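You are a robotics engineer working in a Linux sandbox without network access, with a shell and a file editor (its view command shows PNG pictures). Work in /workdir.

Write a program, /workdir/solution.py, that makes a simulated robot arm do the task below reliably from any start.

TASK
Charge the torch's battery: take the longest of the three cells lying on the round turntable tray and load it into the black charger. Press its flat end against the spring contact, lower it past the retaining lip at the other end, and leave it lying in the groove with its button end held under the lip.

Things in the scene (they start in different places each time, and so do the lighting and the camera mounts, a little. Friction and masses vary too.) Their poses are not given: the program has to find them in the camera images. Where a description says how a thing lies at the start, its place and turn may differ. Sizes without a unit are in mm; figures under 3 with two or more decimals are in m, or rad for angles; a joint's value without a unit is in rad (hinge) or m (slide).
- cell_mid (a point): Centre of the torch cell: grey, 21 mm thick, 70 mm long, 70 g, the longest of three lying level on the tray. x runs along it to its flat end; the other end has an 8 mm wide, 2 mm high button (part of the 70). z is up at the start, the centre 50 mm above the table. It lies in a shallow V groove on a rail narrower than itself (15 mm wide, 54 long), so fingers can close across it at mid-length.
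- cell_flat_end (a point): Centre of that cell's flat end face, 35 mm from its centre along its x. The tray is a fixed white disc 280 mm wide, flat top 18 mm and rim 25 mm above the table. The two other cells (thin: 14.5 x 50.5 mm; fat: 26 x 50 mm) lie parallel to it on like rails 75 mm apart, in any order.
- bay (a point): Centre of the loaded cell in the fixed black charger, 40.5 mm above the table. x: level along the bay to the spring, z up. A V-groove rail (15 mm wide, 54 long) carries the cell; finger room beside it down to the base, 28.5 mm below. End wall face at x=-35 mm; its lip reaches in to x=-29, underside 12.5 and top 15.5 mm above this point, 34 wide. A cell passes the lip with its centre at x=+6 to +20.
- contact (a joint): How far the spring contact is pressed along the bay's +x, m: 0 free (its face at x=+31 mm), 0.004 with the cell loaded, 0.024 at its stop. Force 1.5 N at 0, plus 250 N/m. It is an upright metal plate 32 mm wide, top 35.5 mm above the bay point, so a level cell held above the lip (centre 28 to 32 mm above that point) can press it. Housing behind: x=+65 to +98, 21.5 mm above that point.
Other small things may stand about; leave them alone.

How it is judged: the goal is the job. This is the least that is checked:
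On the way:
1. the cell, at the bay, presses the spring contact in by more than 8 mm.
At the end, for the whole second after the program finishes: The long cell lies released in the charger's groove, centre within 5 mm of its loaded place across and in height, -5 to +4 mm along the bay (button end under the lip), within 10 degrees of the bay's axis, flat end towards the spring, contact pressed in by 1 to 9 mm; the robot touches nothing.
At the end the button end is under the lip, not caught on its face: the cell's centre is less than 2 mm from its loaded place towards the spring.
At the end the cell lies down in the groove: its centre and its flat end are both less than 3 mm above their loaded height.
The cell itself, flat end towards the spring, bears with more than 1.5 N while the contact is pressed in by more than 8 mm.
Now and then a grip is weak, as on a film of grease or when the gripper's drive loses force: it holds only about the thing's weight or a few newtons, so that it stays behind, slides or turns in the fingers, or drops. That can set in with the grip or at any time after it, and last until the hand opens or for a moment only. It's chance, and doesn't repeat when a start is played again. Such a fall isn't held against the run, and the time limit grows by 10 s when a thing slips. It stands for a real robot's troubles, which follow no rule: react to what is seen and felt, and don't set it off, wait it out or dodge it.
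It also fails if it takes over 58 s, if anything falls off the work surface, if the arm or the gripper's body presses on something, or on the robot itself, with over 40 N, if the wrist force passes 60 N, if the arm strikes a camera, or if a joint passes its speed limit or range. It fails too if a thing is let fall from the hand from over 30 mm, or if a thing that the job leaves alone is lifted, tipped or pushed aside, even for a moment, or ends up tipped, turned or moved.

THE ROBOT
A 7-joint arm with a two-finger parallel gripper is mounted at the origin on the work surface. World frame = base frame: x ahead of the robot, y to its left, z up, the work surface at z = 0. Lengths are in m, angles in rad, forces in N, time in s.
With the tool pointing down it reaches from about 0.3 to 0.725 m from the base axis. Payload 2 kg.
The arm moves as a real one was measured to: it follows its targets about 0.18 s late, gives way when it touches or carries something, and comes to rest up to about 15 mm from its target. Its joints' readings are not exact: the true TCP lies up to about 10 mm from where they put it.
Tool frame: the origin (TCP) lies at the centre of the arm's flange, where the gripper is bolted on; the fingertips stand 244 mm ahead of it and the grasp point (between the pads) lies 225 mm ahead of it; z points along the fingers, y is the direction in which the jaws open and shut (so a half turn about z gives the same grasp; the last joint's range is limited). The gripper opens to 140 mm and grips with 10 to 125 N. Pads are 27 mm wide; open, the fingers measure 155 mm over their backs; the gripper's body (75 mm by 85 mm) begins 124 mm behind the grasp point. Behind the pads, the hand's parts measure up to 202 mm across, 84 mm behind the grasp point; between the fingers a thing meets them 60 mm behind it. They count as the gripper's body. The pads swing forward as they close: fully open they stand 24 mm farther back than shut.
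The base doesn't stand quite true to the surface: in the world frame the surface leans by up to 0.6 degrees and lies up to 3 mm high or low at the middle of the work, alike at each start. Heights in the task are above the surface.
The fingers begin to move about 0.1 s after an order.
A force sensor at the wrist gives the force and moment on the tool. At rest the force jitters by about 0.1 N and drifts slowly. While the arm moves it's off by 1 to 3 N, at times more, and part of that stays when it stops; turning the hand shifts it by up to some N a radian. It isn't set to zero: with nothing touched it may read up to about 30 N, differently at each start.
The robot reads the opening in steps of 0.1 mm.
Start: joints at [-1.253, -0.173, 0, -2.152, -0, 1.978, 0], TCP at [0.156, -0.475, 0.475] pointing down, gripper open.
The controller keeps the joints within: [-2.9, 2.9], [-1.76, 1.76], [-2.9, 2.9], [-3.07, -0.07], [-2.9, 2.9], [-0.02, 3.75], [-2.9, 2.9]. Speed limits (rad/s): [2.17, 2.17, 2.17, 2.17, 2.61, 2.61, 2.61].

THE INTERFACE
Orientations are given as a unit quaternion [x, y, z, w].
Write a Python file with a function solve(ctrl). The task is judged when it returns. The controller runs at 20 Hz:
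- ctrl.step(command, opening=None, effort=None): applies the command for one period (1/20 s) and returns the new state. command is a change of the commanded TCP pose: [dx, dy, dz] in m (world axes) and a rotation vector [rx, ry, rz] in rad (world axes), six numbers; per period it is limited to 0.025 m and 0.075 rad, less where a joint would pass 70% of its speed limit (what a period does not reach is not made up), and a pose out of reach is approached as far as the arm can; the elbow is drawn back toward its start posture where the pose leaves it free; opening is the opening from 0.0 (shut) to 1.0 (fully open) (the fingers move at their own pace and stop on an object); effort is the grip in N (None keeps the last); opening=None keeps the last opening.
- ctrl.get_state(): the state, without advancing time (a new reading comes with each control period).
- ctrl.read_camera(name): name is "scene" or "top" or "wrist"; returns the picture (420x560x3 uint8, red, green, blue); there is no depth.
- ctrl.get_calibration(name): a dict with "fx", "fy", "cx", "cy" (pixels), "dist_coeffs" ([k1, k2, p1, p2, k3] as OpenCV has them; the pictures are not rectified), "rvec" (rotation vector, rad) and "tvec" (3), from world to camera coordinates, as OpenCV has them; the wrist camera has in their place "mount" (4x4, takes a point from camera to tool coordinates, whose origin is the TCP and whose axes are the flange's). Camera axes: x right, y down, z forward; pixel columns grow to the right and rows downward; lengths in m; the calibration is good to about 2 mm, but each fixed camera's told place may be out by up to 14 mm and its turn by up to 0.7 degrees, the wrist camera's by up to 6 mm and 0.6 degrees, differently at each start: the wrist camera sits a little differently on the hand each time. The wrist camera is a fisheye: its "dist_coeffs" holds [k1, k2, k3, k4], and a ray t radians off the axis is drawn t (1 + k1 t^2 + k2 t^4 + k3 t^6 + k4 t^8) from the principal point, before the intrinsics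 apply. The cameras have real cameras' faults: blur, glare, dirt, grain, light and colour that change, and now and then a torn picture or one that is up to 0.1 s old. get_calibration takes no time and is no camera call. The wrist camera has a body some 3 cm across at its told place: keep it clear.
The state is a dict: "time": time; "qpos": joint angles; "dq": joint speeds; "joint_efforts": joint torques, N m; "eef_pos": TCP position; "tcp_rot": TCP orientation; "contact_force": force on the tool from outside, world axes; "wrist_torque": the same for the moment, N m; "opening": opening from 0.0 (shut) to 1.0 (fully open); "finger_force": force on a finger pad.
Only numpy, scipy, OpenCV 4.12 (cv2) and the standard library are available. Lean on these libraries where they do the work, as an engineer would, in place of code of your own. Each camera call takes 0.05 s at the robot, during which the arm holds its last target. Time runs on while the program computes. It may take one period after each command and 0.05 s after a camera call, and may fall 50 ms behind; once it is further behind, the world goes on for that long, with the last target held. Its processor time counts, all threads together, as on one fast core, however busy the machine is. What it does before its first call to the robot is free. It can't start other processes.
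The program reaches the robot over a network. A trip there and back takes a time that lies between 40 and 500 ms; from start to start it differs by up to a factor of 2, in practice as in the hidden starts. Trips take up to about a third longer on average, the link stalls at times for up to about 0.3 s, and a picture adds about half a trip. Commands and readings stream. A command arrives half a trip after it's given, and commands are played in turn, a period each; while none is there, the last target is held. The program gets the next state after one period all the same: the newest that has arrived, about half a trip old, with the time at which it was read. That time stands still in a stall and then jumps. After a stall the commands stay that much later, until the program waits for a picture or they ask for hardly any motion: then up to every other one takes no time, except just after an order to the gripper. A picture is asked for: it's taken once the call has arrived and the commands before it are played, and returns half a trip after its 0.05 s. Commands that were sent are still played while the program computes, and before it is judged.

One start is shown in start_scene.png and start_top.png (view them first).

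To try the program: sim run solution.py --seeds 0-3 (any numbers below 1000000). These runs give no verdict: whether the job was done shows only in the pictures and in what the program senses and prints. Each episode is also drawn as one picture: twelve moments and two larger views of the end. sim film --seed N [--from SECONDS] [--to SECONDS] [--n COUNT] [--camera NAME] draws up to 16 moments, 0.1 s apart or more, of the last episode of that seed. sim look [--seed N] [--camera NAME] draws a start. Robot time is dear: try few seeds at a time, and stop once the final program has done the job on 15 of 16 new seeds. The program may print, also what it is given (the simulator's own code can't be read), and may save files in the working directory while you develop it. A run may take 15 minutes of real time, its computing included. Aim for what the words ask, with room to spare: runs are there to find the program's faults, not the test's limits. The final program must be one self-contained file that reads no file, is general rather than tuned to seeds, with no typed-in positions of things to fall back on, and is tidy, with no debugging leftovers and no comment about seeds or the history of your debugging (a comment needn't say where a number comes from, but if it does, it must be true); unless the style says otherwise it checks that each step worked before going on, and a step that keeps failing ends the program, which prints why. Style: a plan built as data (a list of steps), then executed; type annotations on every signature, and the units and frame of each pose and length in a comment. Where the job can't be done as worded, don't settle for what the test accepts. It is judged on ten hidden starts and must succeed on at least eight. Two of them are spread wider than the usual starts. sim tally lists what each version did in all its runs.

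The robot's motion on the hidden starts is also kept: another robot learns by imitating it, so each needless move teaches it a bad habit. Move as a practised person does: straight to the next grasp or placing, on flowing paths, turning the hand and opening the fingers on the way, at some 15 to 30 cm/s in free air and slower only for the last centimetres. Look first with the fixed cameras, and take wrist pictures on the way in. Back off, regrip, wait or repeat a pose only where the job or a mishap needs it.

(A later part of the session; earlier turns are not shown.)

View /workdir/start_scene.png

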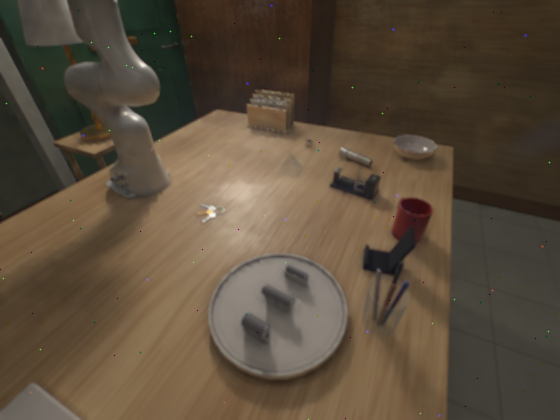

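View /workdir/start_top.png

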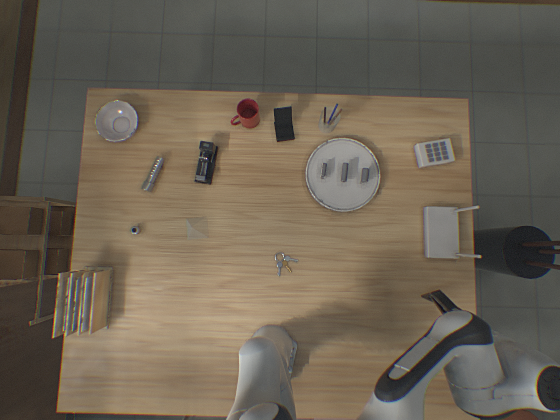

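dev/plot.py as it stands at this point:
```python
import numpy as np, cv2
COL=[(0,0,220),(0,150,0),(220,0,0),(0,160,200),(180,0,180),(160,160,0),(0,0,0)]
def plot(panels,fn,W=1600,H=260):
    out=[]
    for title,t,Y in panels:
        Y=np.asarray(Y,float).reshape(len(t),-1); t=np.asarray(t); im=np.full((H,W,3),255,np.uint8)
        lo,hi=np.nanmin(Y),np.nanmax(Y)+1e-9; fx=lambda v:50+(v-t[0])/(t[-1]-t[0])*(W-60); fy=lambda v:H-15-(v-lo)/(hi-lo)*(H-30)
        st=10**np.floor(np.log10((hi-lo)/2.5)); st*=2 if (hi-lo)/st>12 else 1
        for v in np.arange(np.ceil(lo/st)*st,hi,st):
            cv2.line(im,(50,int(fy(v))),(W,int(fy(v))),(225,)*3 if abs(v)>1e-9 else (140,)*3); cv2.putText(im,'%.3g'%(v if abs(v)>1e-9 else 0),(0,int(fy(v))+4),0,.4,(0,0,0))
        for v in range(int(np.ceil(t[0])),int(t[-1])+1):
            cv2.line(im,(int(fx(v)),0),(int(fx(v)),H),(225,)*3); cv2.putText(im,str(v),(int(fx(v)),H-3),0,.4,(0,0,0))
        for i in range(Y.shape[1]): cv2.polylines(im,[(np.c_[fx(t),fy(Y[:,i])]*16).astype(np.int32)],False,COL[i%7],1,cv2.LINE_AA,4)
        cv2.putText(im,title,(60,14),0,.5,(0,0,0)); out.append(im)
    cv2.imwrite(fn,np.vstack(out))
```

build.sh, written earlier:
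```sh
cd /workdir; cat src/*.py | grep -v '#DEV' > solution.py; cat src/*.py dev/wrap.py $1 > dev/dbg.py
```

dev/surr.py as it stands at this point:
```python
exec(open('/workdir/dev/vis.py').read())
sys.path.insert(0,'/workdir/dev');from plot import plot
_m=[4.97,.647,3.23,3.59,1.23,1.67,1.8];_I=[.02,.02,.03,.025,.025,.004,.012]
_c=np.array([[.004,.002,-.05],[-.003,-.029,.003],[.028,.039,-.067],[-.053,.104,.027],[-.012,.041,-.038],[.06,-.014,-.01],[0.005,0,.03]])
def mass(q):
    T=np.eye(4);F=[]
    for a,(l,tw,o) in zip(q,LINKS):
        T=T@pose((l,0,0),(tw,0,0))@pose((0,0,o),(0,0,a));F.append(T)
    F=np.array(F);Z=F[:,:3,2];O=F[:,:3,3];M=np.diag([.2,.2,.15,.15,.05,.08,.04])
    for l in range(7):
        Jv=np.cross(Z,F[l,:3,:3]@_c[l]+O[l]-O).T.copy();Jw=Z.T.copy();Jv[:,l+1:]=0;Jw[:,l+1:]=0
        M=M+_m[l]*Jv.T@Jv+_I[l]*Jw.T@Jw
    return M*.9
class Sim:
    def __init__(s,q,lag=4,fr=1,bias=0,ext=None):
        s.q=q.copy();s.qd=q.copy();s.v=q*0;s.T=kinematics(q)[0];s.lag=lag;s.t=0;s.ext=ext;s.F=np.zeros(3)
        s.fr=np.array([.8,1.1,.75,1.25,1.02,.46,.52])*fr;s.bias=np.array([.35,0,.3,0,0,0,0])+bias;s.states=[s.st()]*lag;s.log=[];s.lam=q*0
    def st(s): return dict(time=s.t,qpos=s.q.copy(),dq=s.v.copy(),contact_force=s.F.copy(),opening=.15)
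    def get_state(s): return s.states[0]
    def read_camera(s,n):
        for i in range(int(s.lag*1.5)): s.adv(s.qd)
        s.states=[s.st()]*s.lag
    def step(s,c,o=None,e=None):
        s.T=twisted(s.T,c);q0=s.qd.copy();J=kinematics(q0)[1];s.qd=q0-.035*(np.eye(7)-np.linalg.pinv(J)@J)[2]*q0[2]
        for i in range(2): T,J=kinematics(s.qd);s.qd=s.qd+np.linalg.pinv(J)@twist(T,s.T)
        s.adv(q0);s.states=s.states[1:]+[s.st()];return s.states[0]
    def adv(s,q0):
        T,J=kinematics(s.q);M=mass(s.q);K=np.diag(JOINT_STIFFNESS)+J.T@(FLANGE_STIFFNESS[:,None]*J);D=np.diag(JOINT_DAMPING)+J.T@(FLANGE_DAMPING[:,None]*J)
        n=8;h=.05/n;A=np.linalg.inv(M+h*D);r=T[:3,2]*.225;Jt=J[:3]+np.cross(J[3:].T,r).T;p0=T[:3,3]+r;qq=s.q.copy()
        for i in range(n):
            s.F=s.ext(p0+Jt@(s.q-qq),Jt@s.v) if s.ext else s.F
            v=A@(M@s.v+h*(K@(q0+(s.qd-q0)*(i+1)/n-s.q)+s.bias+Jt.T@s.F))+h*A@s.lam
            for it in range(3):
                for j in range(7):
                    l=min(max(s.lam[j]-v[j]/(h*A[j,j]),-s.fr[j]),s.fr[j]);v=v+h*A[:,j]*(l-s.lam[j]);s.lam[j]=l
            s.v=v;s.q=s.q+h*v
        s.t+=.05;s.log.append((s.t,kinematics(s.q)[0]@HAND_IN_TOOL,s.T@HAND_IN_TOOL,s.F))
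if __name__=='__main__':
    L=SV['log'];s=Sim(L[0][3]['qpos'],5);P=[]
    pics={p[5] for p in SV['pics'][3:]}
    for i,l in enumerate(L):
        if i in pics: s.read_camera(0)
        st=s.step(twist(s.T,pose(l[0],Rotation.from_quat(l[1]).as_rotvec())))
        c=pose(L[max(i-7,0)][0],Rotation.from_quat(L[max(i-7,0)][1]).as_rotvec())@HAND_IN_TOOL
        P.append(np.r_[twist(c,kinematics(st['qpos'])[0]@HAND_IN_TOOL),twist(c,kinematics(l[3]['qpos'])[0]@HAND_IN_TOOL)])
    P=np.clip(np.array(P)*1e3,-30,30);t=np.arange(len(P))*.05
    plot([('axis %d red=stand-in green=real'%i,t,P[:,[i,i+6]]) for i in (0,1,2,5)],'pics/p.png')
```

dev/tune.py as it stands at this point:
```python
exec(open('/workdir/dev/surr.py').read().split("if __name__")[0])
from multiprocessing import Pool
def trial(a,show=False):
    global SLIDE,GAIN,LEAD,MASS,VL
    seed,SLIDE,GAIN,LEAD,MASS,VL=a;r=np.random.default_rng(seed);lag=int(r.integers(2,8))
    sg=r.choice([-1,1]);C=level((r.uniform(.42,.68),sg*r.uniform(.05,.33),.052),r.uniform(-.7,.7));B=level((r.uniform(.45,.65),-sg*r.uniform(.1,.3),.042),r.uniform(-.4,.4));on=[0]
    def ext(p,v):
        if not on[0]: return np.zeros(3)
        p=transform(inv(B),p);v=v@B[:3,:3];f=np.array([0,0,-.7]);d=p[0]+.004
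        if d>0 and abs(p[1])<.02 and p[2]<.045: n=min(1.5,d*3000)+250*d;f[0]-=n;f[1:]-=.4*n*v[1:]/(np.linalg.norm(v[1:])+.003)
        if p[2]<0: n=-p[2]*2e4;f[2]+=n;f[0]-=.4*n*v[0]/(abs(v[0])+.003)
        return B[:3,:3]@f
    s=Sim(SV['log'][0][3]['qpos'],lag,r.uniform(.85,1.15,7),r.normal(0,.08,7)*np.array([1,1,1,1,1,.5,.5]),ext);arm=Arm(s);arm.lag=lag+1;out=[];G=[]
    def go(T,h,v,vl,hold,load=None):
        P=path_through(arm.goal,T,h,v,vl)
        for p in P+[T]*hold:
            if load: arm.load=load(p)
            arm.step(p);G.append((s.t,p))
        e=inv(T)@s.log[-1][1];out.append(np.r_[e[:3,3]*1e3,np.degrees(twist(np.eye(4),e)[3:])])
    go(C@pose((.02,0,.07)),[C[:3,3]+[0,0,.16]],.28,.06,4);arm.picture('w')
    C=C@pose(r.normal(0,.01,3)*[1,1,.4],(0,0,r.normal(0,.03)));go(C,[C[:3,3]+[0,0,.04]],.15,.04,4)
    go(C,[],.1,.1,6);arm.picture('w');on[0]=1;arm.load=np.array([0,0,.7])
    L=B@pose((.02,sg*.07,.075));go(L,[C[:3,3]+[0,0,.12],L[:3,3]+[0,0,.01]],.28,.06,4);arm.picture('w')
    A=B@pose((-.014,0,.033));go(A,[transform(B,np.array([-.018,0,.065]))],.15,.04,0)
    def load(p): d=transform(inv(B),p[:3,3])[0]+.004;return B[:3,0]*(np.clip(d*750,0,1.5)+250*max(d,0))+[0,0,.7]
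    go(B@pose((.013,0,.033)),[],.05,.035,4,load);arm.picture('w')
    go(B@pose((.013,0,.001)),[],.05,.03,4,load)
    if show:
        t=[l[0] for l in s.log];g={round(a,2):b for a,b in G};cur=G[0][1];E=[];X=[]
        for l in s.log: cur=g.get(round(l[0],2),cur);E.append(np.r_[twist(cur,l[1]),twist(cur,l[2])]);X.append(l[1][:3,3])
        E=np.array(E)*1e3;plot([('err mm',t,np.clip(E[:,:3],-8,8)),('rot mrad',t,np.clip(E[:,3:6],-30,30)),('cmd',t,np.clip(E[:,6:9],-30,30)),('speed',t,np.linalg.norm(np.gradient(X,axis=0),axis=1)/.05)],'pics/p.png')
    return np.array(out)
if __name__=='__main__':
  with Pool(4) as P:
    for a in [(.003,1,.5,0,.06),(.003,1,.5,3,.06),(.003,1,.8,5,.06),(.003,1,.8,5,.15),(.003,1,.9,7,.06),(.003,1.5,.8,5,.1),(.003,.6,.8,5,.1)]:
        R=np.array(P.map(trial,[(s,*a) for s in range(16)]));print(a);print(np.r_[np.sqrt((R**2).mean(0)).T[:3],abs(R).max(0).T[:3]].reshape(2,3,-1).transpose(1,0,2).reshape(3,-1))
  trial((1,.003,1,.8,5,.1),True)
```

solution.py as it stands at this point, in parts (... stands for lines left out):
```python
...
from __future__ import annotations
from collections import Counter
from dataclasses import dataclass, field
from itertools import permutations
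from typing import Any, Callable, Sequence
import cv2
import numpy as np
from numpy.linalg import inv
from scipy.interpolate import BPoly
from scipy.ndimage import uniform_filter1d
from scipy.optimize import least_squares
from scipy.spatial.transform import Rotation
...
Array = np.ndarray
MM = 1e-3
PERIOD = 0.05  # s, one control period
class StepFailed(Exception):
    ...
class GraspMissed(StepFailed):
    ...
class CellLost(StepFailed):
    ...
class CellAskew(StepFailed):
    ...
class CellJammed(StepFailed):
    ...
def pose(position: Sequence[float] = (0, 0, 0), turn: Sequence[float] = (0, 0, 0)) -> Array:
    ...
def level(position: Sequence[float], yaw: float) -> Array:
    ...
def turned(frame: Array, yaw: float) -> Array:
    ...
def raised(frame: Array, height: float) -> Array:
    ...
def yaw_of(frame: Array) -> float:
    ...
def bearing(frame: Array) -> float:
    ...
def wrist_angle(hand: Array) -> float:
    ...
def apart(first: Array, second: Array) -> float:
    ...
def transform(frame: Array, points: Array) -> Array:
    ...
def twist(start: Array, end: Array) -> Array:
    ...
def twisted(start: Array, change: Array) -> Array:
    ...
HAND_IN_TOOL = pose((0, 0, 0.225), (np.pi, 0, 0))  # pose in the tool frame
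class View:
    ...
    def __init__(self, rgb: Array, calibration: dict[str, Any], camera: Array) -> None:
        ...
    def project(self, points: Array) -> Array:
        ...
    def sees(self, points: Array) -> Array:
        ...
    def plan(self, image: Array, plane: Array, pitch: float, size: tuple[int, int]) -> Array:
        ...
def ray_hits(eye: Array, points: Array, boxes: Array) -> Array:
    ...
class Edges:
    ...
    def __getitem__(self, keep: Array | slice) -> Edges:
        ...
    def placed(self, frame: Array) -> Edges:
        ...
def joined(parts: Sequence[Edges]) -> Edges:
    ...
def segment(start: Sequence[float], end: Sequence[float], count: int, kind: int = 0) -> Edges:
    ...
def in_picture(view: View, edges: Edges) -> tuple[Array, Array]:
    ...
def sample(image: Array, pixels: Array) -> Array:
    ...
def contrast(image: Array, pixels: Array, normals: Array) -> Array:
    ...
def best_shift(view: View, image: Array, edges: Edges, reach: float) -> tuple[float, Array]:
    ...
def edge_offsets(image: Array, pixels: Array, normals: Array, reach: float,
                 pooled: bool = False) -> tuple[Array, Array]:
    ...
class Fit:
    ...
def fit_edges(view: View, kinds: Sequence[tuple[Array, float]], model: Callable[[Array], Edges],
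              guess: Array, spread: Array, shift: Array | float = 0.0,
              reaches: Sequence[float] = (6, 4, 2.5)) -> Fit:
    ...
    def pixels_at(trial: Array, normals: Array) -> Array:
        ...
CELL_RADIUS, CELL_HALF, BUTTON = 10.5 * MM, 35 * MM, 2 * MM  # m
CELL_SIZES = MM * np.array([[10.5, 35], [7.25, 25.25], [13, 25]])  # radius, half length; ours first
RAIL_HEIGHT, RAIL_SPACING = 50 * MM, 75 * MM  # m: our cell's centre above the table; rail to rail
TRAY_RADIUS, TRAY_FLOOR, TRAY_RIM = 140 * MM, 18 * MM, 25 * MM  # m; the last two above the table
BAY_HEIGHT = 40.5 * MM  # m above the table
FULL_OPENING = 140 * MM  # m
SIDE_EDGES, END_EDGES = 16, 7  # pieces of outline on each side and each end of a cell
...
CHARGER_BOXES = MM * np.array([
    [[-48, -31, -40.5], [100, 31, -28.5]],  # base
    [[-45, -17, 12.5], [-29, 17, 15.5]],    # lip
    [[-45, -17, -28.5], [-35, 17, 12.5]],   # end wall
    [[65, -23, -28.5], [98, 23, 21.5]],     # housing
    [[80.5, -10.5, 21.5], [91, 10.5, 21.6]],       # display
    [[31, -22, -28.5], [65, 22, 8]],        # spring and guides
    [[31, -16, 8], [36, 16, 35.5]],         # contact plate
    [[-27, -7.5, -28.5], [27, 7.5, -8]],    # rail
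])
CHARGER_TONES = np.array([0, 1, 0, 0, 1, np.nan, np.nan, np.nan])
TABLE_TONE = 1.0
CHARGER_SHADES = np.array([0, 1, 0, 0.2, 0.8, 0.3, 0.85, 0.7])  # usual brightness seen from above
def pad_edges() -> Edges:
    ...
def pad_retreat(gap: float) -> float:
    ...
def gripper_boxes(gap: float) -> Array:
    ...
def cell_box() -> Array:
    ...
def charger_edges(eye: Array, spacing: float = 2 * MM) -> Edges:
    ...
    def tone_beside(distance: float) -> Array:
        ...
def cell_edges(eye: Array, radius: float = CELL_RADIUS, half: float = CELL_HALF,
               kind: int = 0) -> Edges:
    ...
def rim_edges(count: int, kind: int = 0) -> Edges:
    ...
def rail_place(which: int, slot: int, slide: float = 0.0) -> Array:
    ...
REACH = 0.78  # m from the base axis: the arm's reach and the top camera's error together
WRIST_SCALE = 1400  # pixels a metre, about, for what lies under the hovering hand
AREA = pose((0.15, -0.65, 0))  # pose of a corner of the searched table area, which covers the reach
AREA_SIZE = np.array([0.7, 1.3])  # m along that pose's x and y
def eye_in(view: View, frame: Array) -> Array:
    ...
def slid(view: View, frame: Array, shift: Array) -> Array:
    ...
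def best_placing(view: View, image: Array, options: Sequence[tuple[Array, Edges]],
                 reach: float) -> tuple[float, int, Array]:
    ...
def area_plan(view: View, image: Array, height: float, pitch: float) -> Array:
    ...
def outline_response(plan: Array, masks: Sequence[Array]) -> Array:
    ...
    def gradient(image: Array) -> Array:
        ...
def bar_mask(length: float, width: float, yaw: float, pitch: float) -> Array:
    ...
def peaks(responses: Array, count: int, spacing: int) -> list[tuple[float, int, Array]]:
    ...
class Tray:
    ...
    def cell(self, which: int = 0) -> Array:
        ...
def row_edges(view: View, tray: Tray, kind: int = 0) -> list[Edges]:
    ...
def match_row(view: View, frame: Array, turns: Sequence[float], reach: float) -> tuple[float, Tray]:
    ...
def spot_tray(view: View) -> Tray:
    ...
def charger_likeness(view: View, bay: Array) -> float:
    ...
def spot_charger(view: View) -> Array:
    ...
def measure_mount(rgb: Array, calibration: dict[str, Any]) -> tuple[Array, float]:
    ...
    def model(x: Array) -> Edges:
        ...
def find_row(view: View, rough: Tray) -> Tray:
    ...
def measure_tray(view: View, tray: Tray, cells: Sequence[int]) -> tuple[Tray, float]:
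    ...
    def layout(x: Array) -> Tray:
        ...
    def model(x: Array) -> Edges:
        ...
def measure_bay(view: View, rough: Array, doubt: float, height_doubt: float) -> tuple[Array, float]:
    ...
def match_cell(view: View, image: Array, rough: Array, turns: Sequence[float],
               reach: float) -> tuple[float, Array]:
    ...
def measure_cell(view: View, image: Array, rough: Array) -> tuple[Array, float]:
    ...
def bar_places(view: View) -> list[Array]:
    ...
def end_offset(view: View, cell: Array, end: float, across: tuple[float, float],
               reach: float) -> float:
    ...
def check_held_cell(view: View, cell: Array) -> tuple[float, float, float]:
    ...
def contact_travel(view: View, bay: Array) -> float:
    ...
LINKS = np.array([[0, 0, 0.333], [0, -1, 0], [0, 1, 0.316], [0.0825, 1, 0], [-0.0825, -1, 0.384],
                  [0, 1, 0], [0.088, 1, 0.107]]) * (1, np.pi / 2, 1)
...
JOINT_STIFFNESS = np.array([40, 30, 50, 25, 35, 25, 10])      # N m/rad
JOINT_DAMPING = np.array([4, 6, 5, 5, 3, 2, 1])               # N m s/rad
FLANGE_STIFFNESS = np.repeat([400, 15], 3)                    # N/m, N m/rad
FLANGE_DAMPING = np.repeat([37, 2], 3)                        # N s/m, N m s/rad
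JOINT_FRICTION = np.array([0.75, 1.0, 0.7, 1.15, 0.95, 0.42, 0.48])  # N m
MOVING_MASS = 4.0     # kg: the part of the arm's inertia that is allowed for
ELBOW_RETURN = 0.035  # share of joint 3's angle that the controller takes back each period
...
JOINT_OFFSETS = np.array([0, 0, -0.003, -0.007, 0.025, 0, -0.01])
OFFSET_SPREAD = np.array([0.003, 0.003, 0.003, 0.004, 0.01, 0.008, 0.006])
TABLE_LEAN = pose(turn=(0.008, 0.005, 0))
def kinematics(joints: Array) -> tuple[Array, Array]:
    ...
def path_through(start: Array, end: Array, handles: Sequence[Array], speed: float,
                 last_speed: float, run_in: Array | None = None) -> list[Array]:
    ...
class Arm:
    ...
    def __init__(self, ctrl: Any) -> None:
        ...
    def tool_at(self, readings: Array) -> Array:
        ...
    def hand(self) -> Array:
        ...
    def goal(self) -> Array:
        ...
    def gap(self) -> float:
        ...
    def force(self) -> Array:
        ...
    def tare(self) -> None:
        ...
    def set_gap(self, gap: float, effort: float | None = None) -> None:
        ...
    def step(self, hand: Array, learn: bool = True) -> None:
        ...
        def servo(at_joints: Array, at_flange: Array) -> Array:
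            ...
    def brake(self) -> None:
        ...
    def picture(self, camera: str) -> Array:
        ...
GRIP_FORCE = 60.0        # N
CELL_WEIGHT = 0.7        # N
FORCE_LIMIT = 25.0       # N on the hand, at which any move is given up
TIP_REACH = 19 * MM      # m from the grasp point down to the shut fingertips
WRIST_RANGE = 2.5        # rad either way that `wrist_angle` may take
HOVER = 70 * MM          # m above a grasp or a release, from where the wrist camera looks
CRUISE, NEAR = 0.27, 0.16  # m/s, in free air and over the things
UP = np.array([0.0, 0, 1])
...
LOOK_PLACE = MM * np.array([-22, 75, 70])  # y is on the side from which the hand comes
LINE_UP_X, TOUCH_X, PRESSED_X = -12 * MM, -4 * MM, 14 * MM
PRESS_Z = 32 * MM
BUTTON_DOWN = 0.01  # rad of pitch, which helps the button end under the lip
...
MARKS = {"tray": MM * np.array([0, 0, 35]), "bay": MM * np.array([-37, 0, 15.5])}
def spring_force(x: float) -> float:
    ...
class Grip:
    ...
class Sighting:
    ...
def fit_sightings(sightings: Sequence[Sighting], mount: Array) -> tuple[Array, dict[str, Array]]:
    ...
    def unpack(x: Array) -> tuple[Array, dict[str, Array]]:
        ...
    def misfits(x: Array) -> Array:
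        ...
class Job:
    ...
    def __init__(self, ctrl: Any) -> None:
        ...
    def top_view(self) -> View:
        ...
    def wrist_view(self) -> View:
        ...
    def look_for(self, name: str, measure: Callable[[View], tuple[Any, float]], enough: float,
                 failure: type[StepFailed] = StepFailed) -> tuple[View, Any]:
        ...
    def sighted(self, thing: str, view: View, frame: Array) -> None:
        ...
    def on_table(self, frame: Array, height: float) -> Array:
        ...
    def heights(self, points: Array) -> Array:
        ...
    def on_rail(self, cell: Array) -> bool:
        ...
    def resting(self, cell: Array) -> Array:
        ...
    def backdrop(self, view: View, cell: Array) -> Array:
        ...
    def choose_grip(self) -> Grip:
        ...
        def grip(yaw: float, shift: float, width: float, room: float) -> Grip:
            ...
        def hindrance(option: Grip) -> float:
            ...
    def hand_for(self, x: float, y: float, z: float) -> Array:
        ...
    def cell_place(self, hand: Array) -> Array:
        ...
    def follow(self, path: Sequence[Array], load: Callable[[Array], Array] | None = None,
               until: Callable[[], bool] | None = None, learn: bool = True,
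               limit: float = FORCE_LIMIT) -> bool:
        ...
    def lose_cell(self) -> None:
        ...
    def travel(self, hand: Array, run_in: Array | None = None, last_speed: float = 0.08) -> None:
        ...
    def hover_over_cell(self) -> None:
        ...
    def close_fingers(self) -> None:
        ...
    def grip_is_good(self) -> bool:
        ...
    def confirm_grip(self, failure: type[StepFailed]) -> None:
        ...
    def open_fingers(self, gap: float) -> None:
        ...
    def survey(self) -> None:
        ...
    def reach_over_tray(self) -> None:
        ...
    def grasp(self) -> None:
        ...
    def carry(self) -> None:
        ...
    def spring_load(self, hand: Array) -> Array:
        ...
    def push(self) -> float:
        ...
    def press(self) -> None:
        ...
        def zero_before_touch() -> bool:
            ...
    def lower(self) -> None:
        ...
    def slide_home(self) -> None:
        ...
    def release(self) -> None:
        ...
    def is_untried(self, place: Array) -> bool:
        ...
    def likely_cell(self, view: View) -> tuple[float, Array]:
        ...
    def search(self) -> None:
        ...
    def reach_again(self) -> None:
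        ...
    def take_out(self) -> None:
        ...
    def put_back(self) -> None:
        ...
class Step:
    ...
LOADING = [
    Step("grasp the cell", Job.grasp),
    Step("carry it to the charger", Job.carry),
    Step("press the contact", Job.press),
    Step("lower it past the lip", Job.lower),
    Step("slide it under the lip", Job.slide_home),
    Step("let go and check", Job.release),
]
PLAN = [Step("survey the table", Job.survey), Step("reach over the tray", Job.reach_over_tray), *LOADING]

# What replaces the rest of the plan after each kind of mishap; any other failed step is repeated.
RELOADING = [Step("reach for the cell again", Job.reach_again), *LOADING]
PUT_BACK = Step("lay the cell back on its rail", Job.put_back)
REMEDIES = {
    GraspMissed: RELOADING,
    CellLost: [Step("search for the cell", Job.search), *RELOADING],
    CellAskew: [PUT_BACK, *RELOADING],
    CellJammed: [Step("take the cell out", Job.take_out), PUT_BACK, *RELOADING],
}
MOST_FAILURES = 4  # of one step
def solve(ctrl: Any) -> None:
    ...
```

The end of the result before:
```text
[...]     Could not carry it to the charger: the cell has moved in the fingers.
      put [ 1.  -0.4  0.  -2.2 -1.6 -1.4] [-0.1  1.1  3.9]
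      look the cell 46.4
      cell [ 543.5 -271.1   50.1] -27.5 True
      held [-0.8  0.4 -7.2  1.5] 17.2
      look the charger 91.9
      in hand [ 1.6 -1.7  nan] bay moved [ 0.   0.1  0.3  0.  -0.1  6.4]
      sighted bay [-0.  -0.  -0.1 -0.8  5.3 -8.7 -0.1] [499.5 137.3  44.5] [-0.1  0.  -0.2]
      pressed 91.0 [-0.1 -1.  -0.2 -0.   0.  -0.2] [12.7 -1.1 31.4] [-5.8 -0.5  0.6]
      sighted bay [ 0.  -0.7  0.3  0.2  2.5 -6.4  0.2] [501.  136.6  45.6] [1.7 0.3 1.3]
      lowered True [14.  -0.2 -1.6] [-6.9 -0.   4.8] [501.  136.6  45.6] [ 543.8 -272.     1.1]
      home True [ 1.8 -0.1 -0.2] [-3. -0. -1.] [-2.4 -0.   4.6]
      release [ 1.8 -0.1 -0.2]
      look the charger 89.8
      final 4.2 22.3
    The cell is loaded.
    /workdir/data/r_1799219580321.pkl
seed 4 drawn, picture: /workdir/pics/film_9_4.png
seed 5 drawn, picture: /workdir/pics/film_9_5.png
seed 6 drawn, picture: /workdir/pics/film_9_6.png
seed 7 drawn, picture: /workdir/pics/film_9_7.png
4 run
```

```bash
cd /workdir; cat > dev/lib.py <<'E'
exec(open('/workdir/dev/vis.py').read())
sys.path.insert(0,'/workdir/dev');from plot import plot
def note(*a): pass
def load(f):
    d=pickle.load(open(f,'rb'))
    for r in d['rec']:
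        if r['tag']!='step':
            r['v']=View(r['rgb'],d['cal'][r['tag']],r['camera']);r['v'].blocks=r['blocks']
    return d['rec']
def pics(R,name): return [r for r in R if r['tag']=='wrist' and r['step'].startswith(name)]
RUNS=sorted(glob.glob('/workdir/data/r_*'))
E
cat > dev/t2.py <<'E'
exec(open('dev/lib.py').read())
ims=[];im2=[]
for f in RUNS[-4:]:
    R=load(f);print(f)
    for r in pics(R,'carry'):
        v=r['v'];C=v.blocks[-1][0];v.blocks=[];ims.append(draw(v,cell_edges(eye_in(v,C))[32:].placed(C),(260,180,110,150),4));print(np.array(check_held_cell(v,C))*1e3)
    h,g=pics(R,'reach over')[0],pics(R,'grasp')[0]
    for r,cs in((h,range(3)),(g,(1,2))):
        v=r['v'];T,s=measure_tray(v,Tray(*g['tray']),cs);print('  ',s,transform(T.frame,MARKS['tray'])*1e3,twist(np.eye(4),T.frame)[3:]*1e3,T.slides*1e3,r['state']['dq'].round(3))
        im2.append(draw(v,joined([rim_edges(120).placed(T.frame)]+[e.placed(T.cell(i)) for i,e in enumerate(row_edges(v,T))]),(0,0,560,420),1.7))
tile(ims,4);tile(im2,2,'pics/m2.png')
E
python3 dev/t2.py
```

View /workdir/pics/m.png

View /workdir/pics/m2.png

```text
/workdir/data/r_1799219566458.pkl
[1.46 0.54  nan]
   0.8787878787878788 [588.   249.9   41.08] [  0.81   1.   343.44] [-2.76 -2.96  0.56] [ 0.11  0.   -0.11  0.02 -0.   -0.   -0.  ]
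   0.8780487804878049 [585.52 251.1   41.26] [  0.23  -4.68 353.9 ] [-2.03 -2.89 -1.14] [ 0.07 -0.01 -0.07 -0.    0.04  0.   -0.03]
/workdir/data/r_1799219578942.pkl
[ 3.44 -0.4   0.32]
[ 4.23 -0.28  0.32]
   0.8118279569892473 [625.81  81.51  38.42] [   5.17    4.59 -201.53] [-1.18 -2.19 -0.64] [ 0.08  0.   -0.09  0.01  0.03 -0.    0.  ]
   0.84375 [625.41  82.82  39.48] [  -4.9     5.94 -206.14] [-0.63 -2.28 -0.3 ] [ 0.05 -0.   -0.05 -0.01  0.03  0.01 -0.02]
/workdir/data/r_1799219580321.pkl
[-0.09 -2.83   nan]
[ 1.6  -1.68   nan]
   0.907103825136612 [ 546.59 -274.61   36.46] [   8.91    4.79 -473.1 ] [-1.88 -3.26 -2.93] [ 0.04 -0.   -0.04  0.01  0.    0.    0.  ]
   0.7676056338028169 [ 544.93 -273.1    36.43] [   5.57    9.47 -475.5 ] [-1.37 -2.59 -1.31] [ 0.03 -0.   -0.04 -0.01  0.01  0.01 -0.  ]
/workdir/data/r_1799219585191.pkl
[1.04 4.21 1.  ]
[1.16  nan 0.7 ]
   0.9090909090909091 [ 588.5  -237.1    35.77] [  1.59  -2.47 183.81] [-1.09 -3.76 -3.82] [ 0.03  0.   -0.04  0.01  0.   -0.    0.  ]
   0.6917293233082706 [ 587.65 -235.62   34.22] [  4.58   6.23 181.16] [-0.94 -4.08 -2.7 ] [ 0.03 -0.   -0.03 -0.    0.02  0.   -0.01]
```

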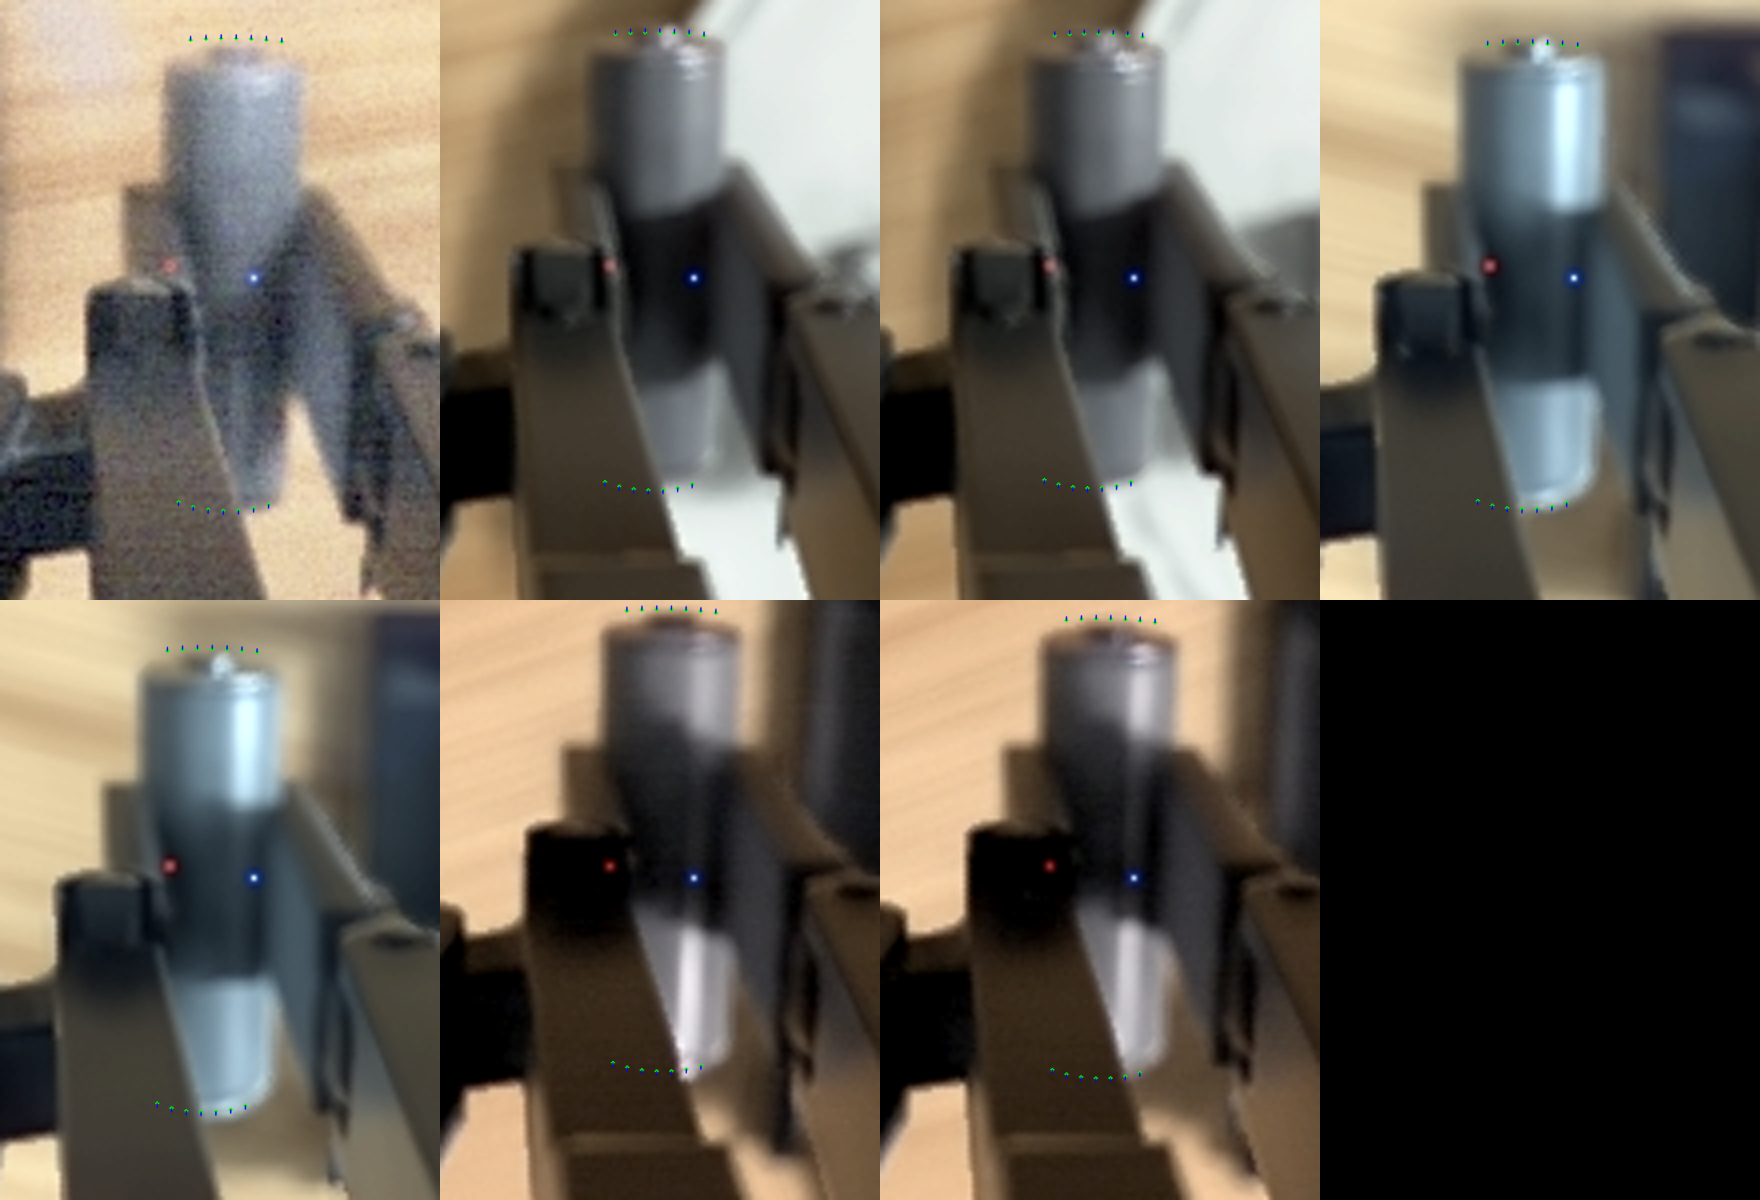

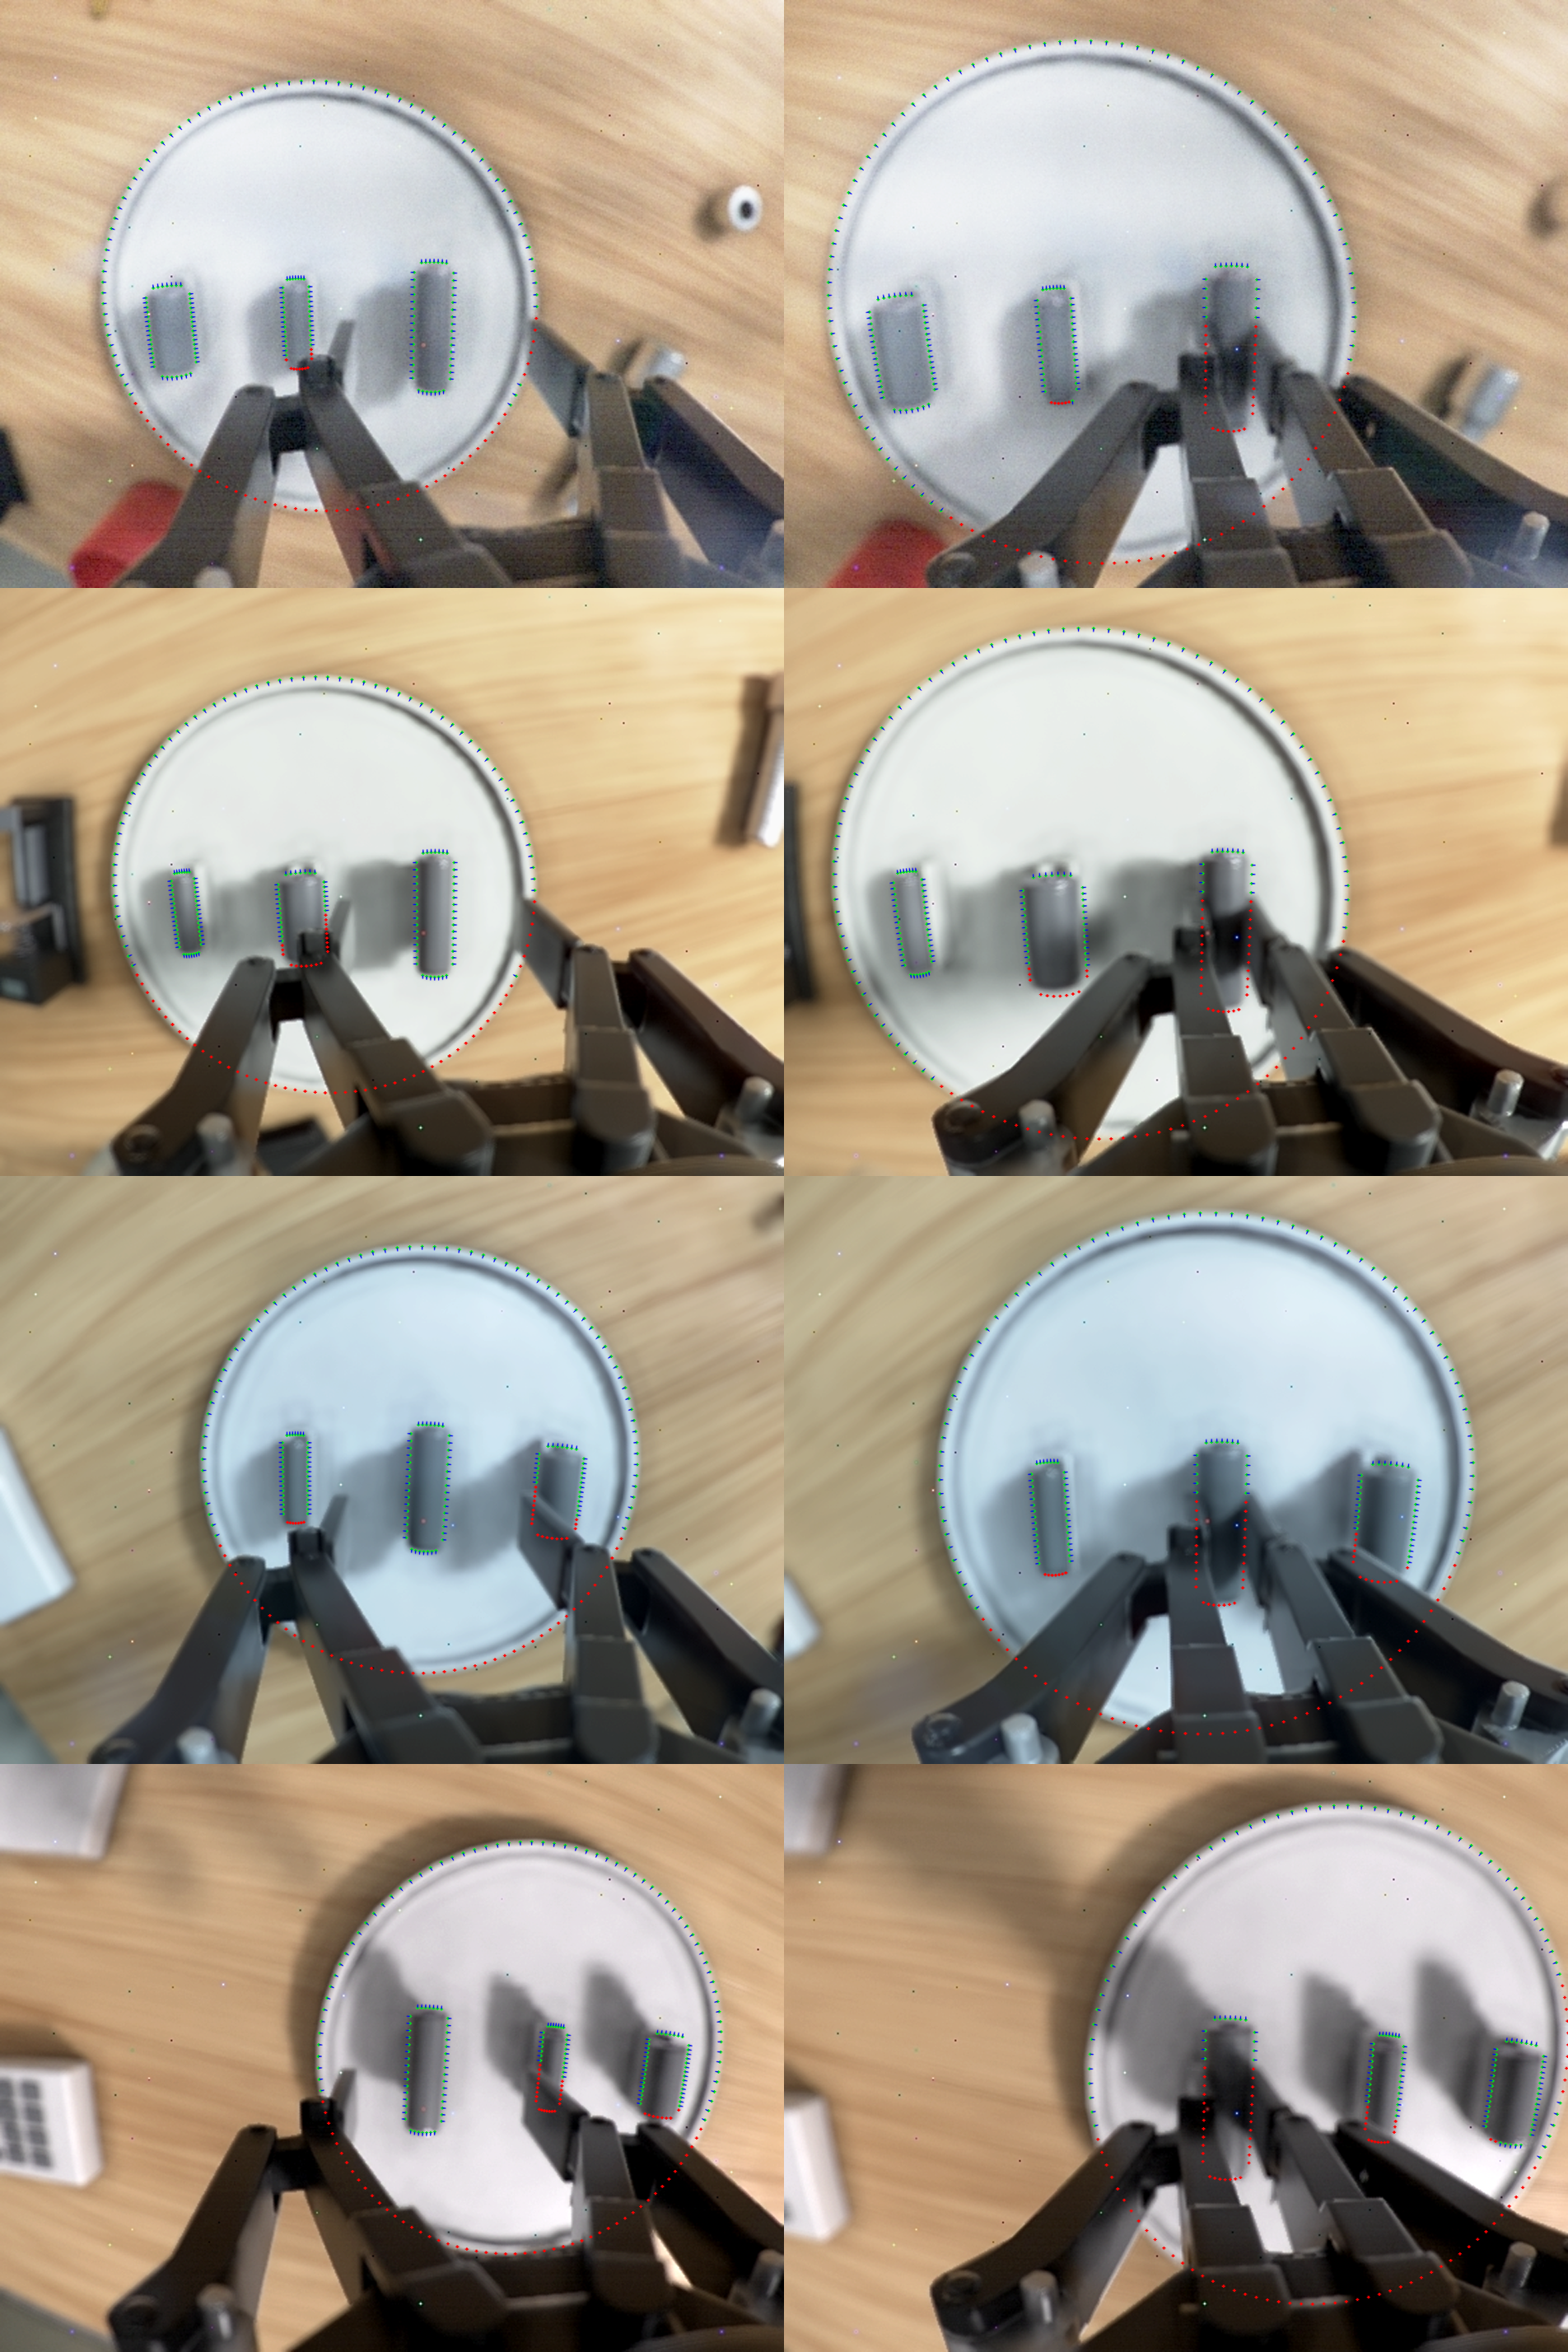

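```bash
cd /workdir; cat > dev/ends.py <<'E'
def ends(j):
    for dx in (.025,.069,.111):
        h=raised(j.cell@pose((dx,0,0))@inv(j.grip.held),.06);j.follow(path_through(j.arm.goal,h,[],.15,.08)+[h]*3);j.wrist_view()
PLAN[2:]=[Step('ends',ends)];_named(PLAN[2])
E
sh build.sh dev/ends.py; for s in 9 11 13 18 22 39; do sim run dev/dbg.py --seeds $s | grep -v -e peaks -e drawn -e printed -e ' run$'; done
cat > dev/t3.py <<'E'
exec(open('dev/lib.py').read())
ims=[]
for f in RUNS[-6:]:
    R=load(f);P=pics(R,'reach over')+pics(R,'ends');T=Tray(*P[-1]['tray'])
    for r,sg in((P[0],-1),(P[1],-1),(P[2],-1),(P[2],1),(P[3],1)):
        v=r['v'];row=[]
        for i in range(3):
            Pl=T.cell(i)@level((sg*CELL_SIZES[i,1],0,0),np.pi/2*sg)@pose((-.016,-.008,0))
            im=v.plan(r['rgb'],Pl,.00025,(128,80))[...,::-1];row.append(cv2.convertScaleAbs(im,alpha=min(3,240/np.percentile(im,99))))
        ims.append(cv2.copyMakeBorder(cv2.resize(np.vstack(row),None,fx=1.5,fy=1.5),0,6,0,6,0))
tile(ims,10)
E
python3 dev/t3.py
```

View /workdir/pics/m.png

```text
seed 9: ran (8.87 s, 0.3 s of it while the program computed)
      mount 100.0 6
      look the tray 84.8
      sighted tray [ 0. -0.  0.  0.  0.  0.  0.] [471.1 -99.3   3.8] [-0.2  0.1  0. ]
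    The cell is loaded.
    /workdir/data/r_1799219670180.pkl
seed 11: ran (8.52 s, 0.29 s of it while the program computed)
      mount 100.0 4
      look the tray 87.5
      sighted tray [ 0. -0.  0.  0.  0.  0.  0.] [557.   83.9   3.1] [-0.5 -0.  -0. ]
    The cell is loaded.
    /workdir/data/r_1799219690118.pkl
seed 13: ran (7.61 s, 0.33 s of it while the program computed)
      mount 96.2 4
      look the tray 90.1
      sighted tray [0. 0. 0. 0. 0. 0. 0.] [ 473.9 -216.8    2.4] [-0.3  0.2  0. ]
    The cell is loaded.
    /workdir/data/r_1799219709709.pkl
seed 18: ran (8.26 s, 0.31 s of it while the program computed)
      mount 100.0 4
      look the tray 88.8
      sighted tray [0. 0. 0. 0. 0. 0. 0.] [ 532.  -227.2    3.8] [-0.1  0.4  0. ]
    The cell is loaded.
    /workdir/data/r_1799219730489.pkl
seed 22: ran (8.85 s, 0.33 s of it while the program computed)
      mount 100.0 4
      look the tray 87.9
      sighted tray [0. 0. 0. 0. 0. 0. 0.] [642.4 -55.    0.9] [-0.1  0.1  0. ]
    The cell is loaded.
    /workdir/data/r_1799219751186.pkl
seed 39: ran (7.51 s, 0.33 s of it while the program computed)
      mount 100.0 4
      look the tray 87.5
      sighted tray [0. 0. 0. 0. 0. 0. 0.] [ 494.  -123.3    0.5] [-0.2  0.2  0. ]
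    The cell is loaded.
    /workdir/data/r_1799219769121.pkl
```

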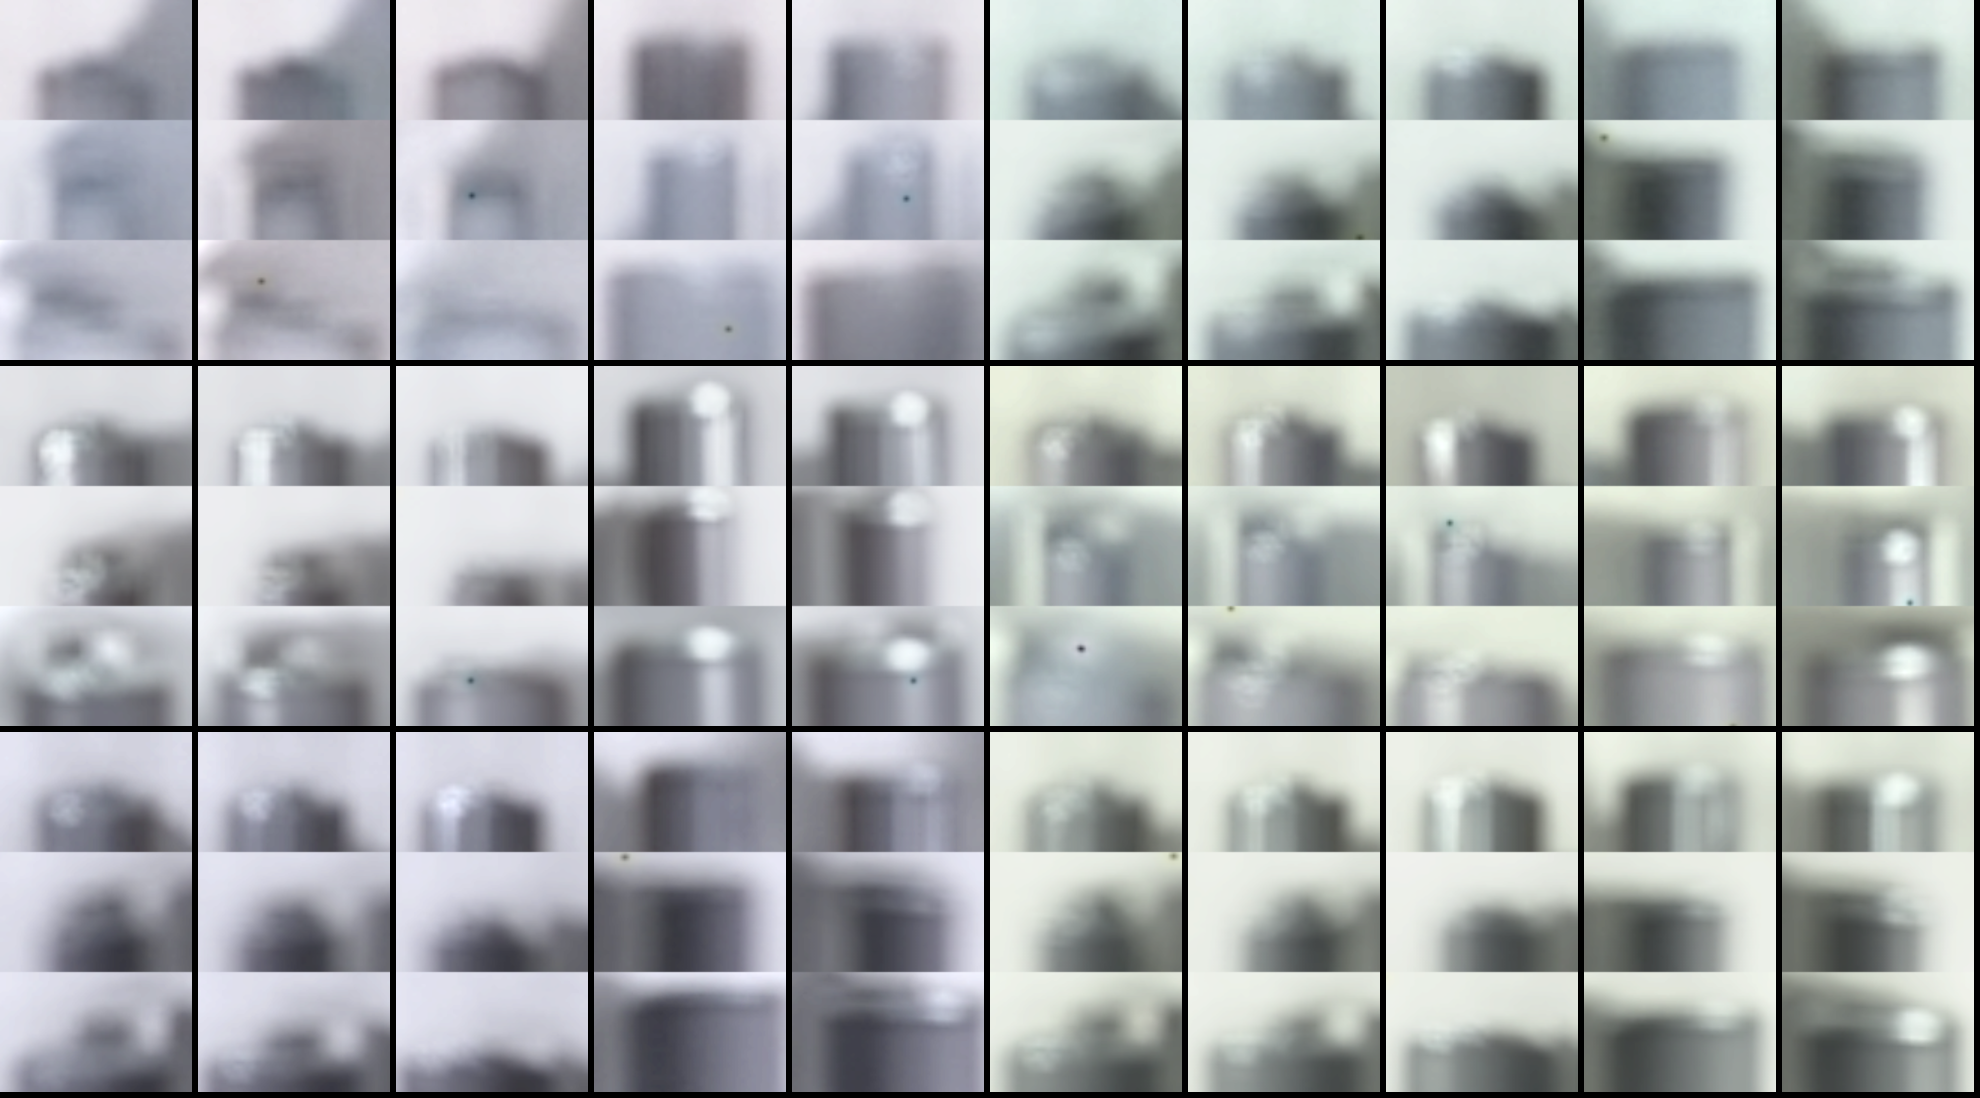

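```bash
cd /workdir; cat > dev/t4.py <<'E'
exec(open('dev/lib.py').read())
def jut(view,image,cell,sign):
    eye=eye_in(view,cell)
    def band(y0,y1,x,reach):
        y=np.linspace(y0,y1,6);bulge=np.sqrt(CELL_RADIUS**2-y*y)*(-1 if sign*eye[0]>CELL_HALF else 1)
        P=transform(cell,np.c_[np.full(6,sign*x),y,bulge]);px=view.project(P);st=view.project(P+sign*MM*cell[:3,0])-px;sc=np.linalg.norm(st,axis=1).mean()
        o,f=edge_offsets(image,px,st/sc,reach,True);return (x+o[0]/sc*MM if f[0] else np.nan),sample(image,(px-3*st)[None]).mean()
    out=[]
    for s in(-1,1):
        x,b=band(s*6*MM,s*8.5*MM,.034,6);m,_=band(0,s*2.5*MM,np.nan_to_num(x,nan=.034)+.0007,4);out.append((b,m-x,x))
    return min(out)[1]*1e3
for f in RUNS:
    R=load(f);P=pics(R,'reach over')[:1]+pics(R,'ends');T=Tray(*[r for r in R if r['tag']=='wrist'][1]['tray'])
    print(' | '.join('%4.0f: %5.2f %5.2f'%(eye_in(r['v'],T.cell())[0]*1e3,jut(r['v'],r['v'].grey,T.cell(),-1),jut(r['v'],r['v'].grey,T.cell(),1)) for r in P))
for f in sorted(glob.glob('data/n_*')):
    d=pickle.load(open(f,'rb'));R={r['tag']:r for r in d['rec']};r=R['hover'];v=View(r['rgb'],d['cal']['wrist'],r['camera']);C=Tray(*R['grasp']['tray']).cell();print(eye_in(v,C)[0],jut(v,v.grey,C,-1),jut(v,v.grey,C,1))
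E
python3 dev/t4.py
```

```text
 -75:   nan -0.14
 -79:  1.44  0.33
 -69:  1.60  0.05
 -67:   nan  0.20
 -57:   nan -2.56 |  -44:   nan   nan |    0:  0.63 -0.31 |   41:  0.61  0.90
 -87:  2.54 -0.07 |  -48:  2.18  0.48 |   -5:  1.35  0.10 |   37:  0.53  0.35
 -63:  1.84 -0.16 |  -44:  1.93 -0.16 |    0:  1.26 -2.16 |   42:  0.81 -0.12
 -79:  1.32  0.39 |  -49:  1.83  0.33 |   -4:  1.13  0.34 |   38:  0.74  0.50
 -75:  1.80  0.29 |  -46:  1.81  0.39 |   -3:  1.17  0.34 |   38:  0.71 -0.08
 -61:  1.94  0.07 |  -43:  1.88 -0.03 |    1:  1.29  0.20 |   43:  0.43 -0.13
-0.05877007002329232 3.544734313794904 -0.6606020288730043
-0.04728009319142251 1.7013178114002012 0.055625473530683534
-0.05048748324918967 2.0566393206290017 -0.31375995274266627
```

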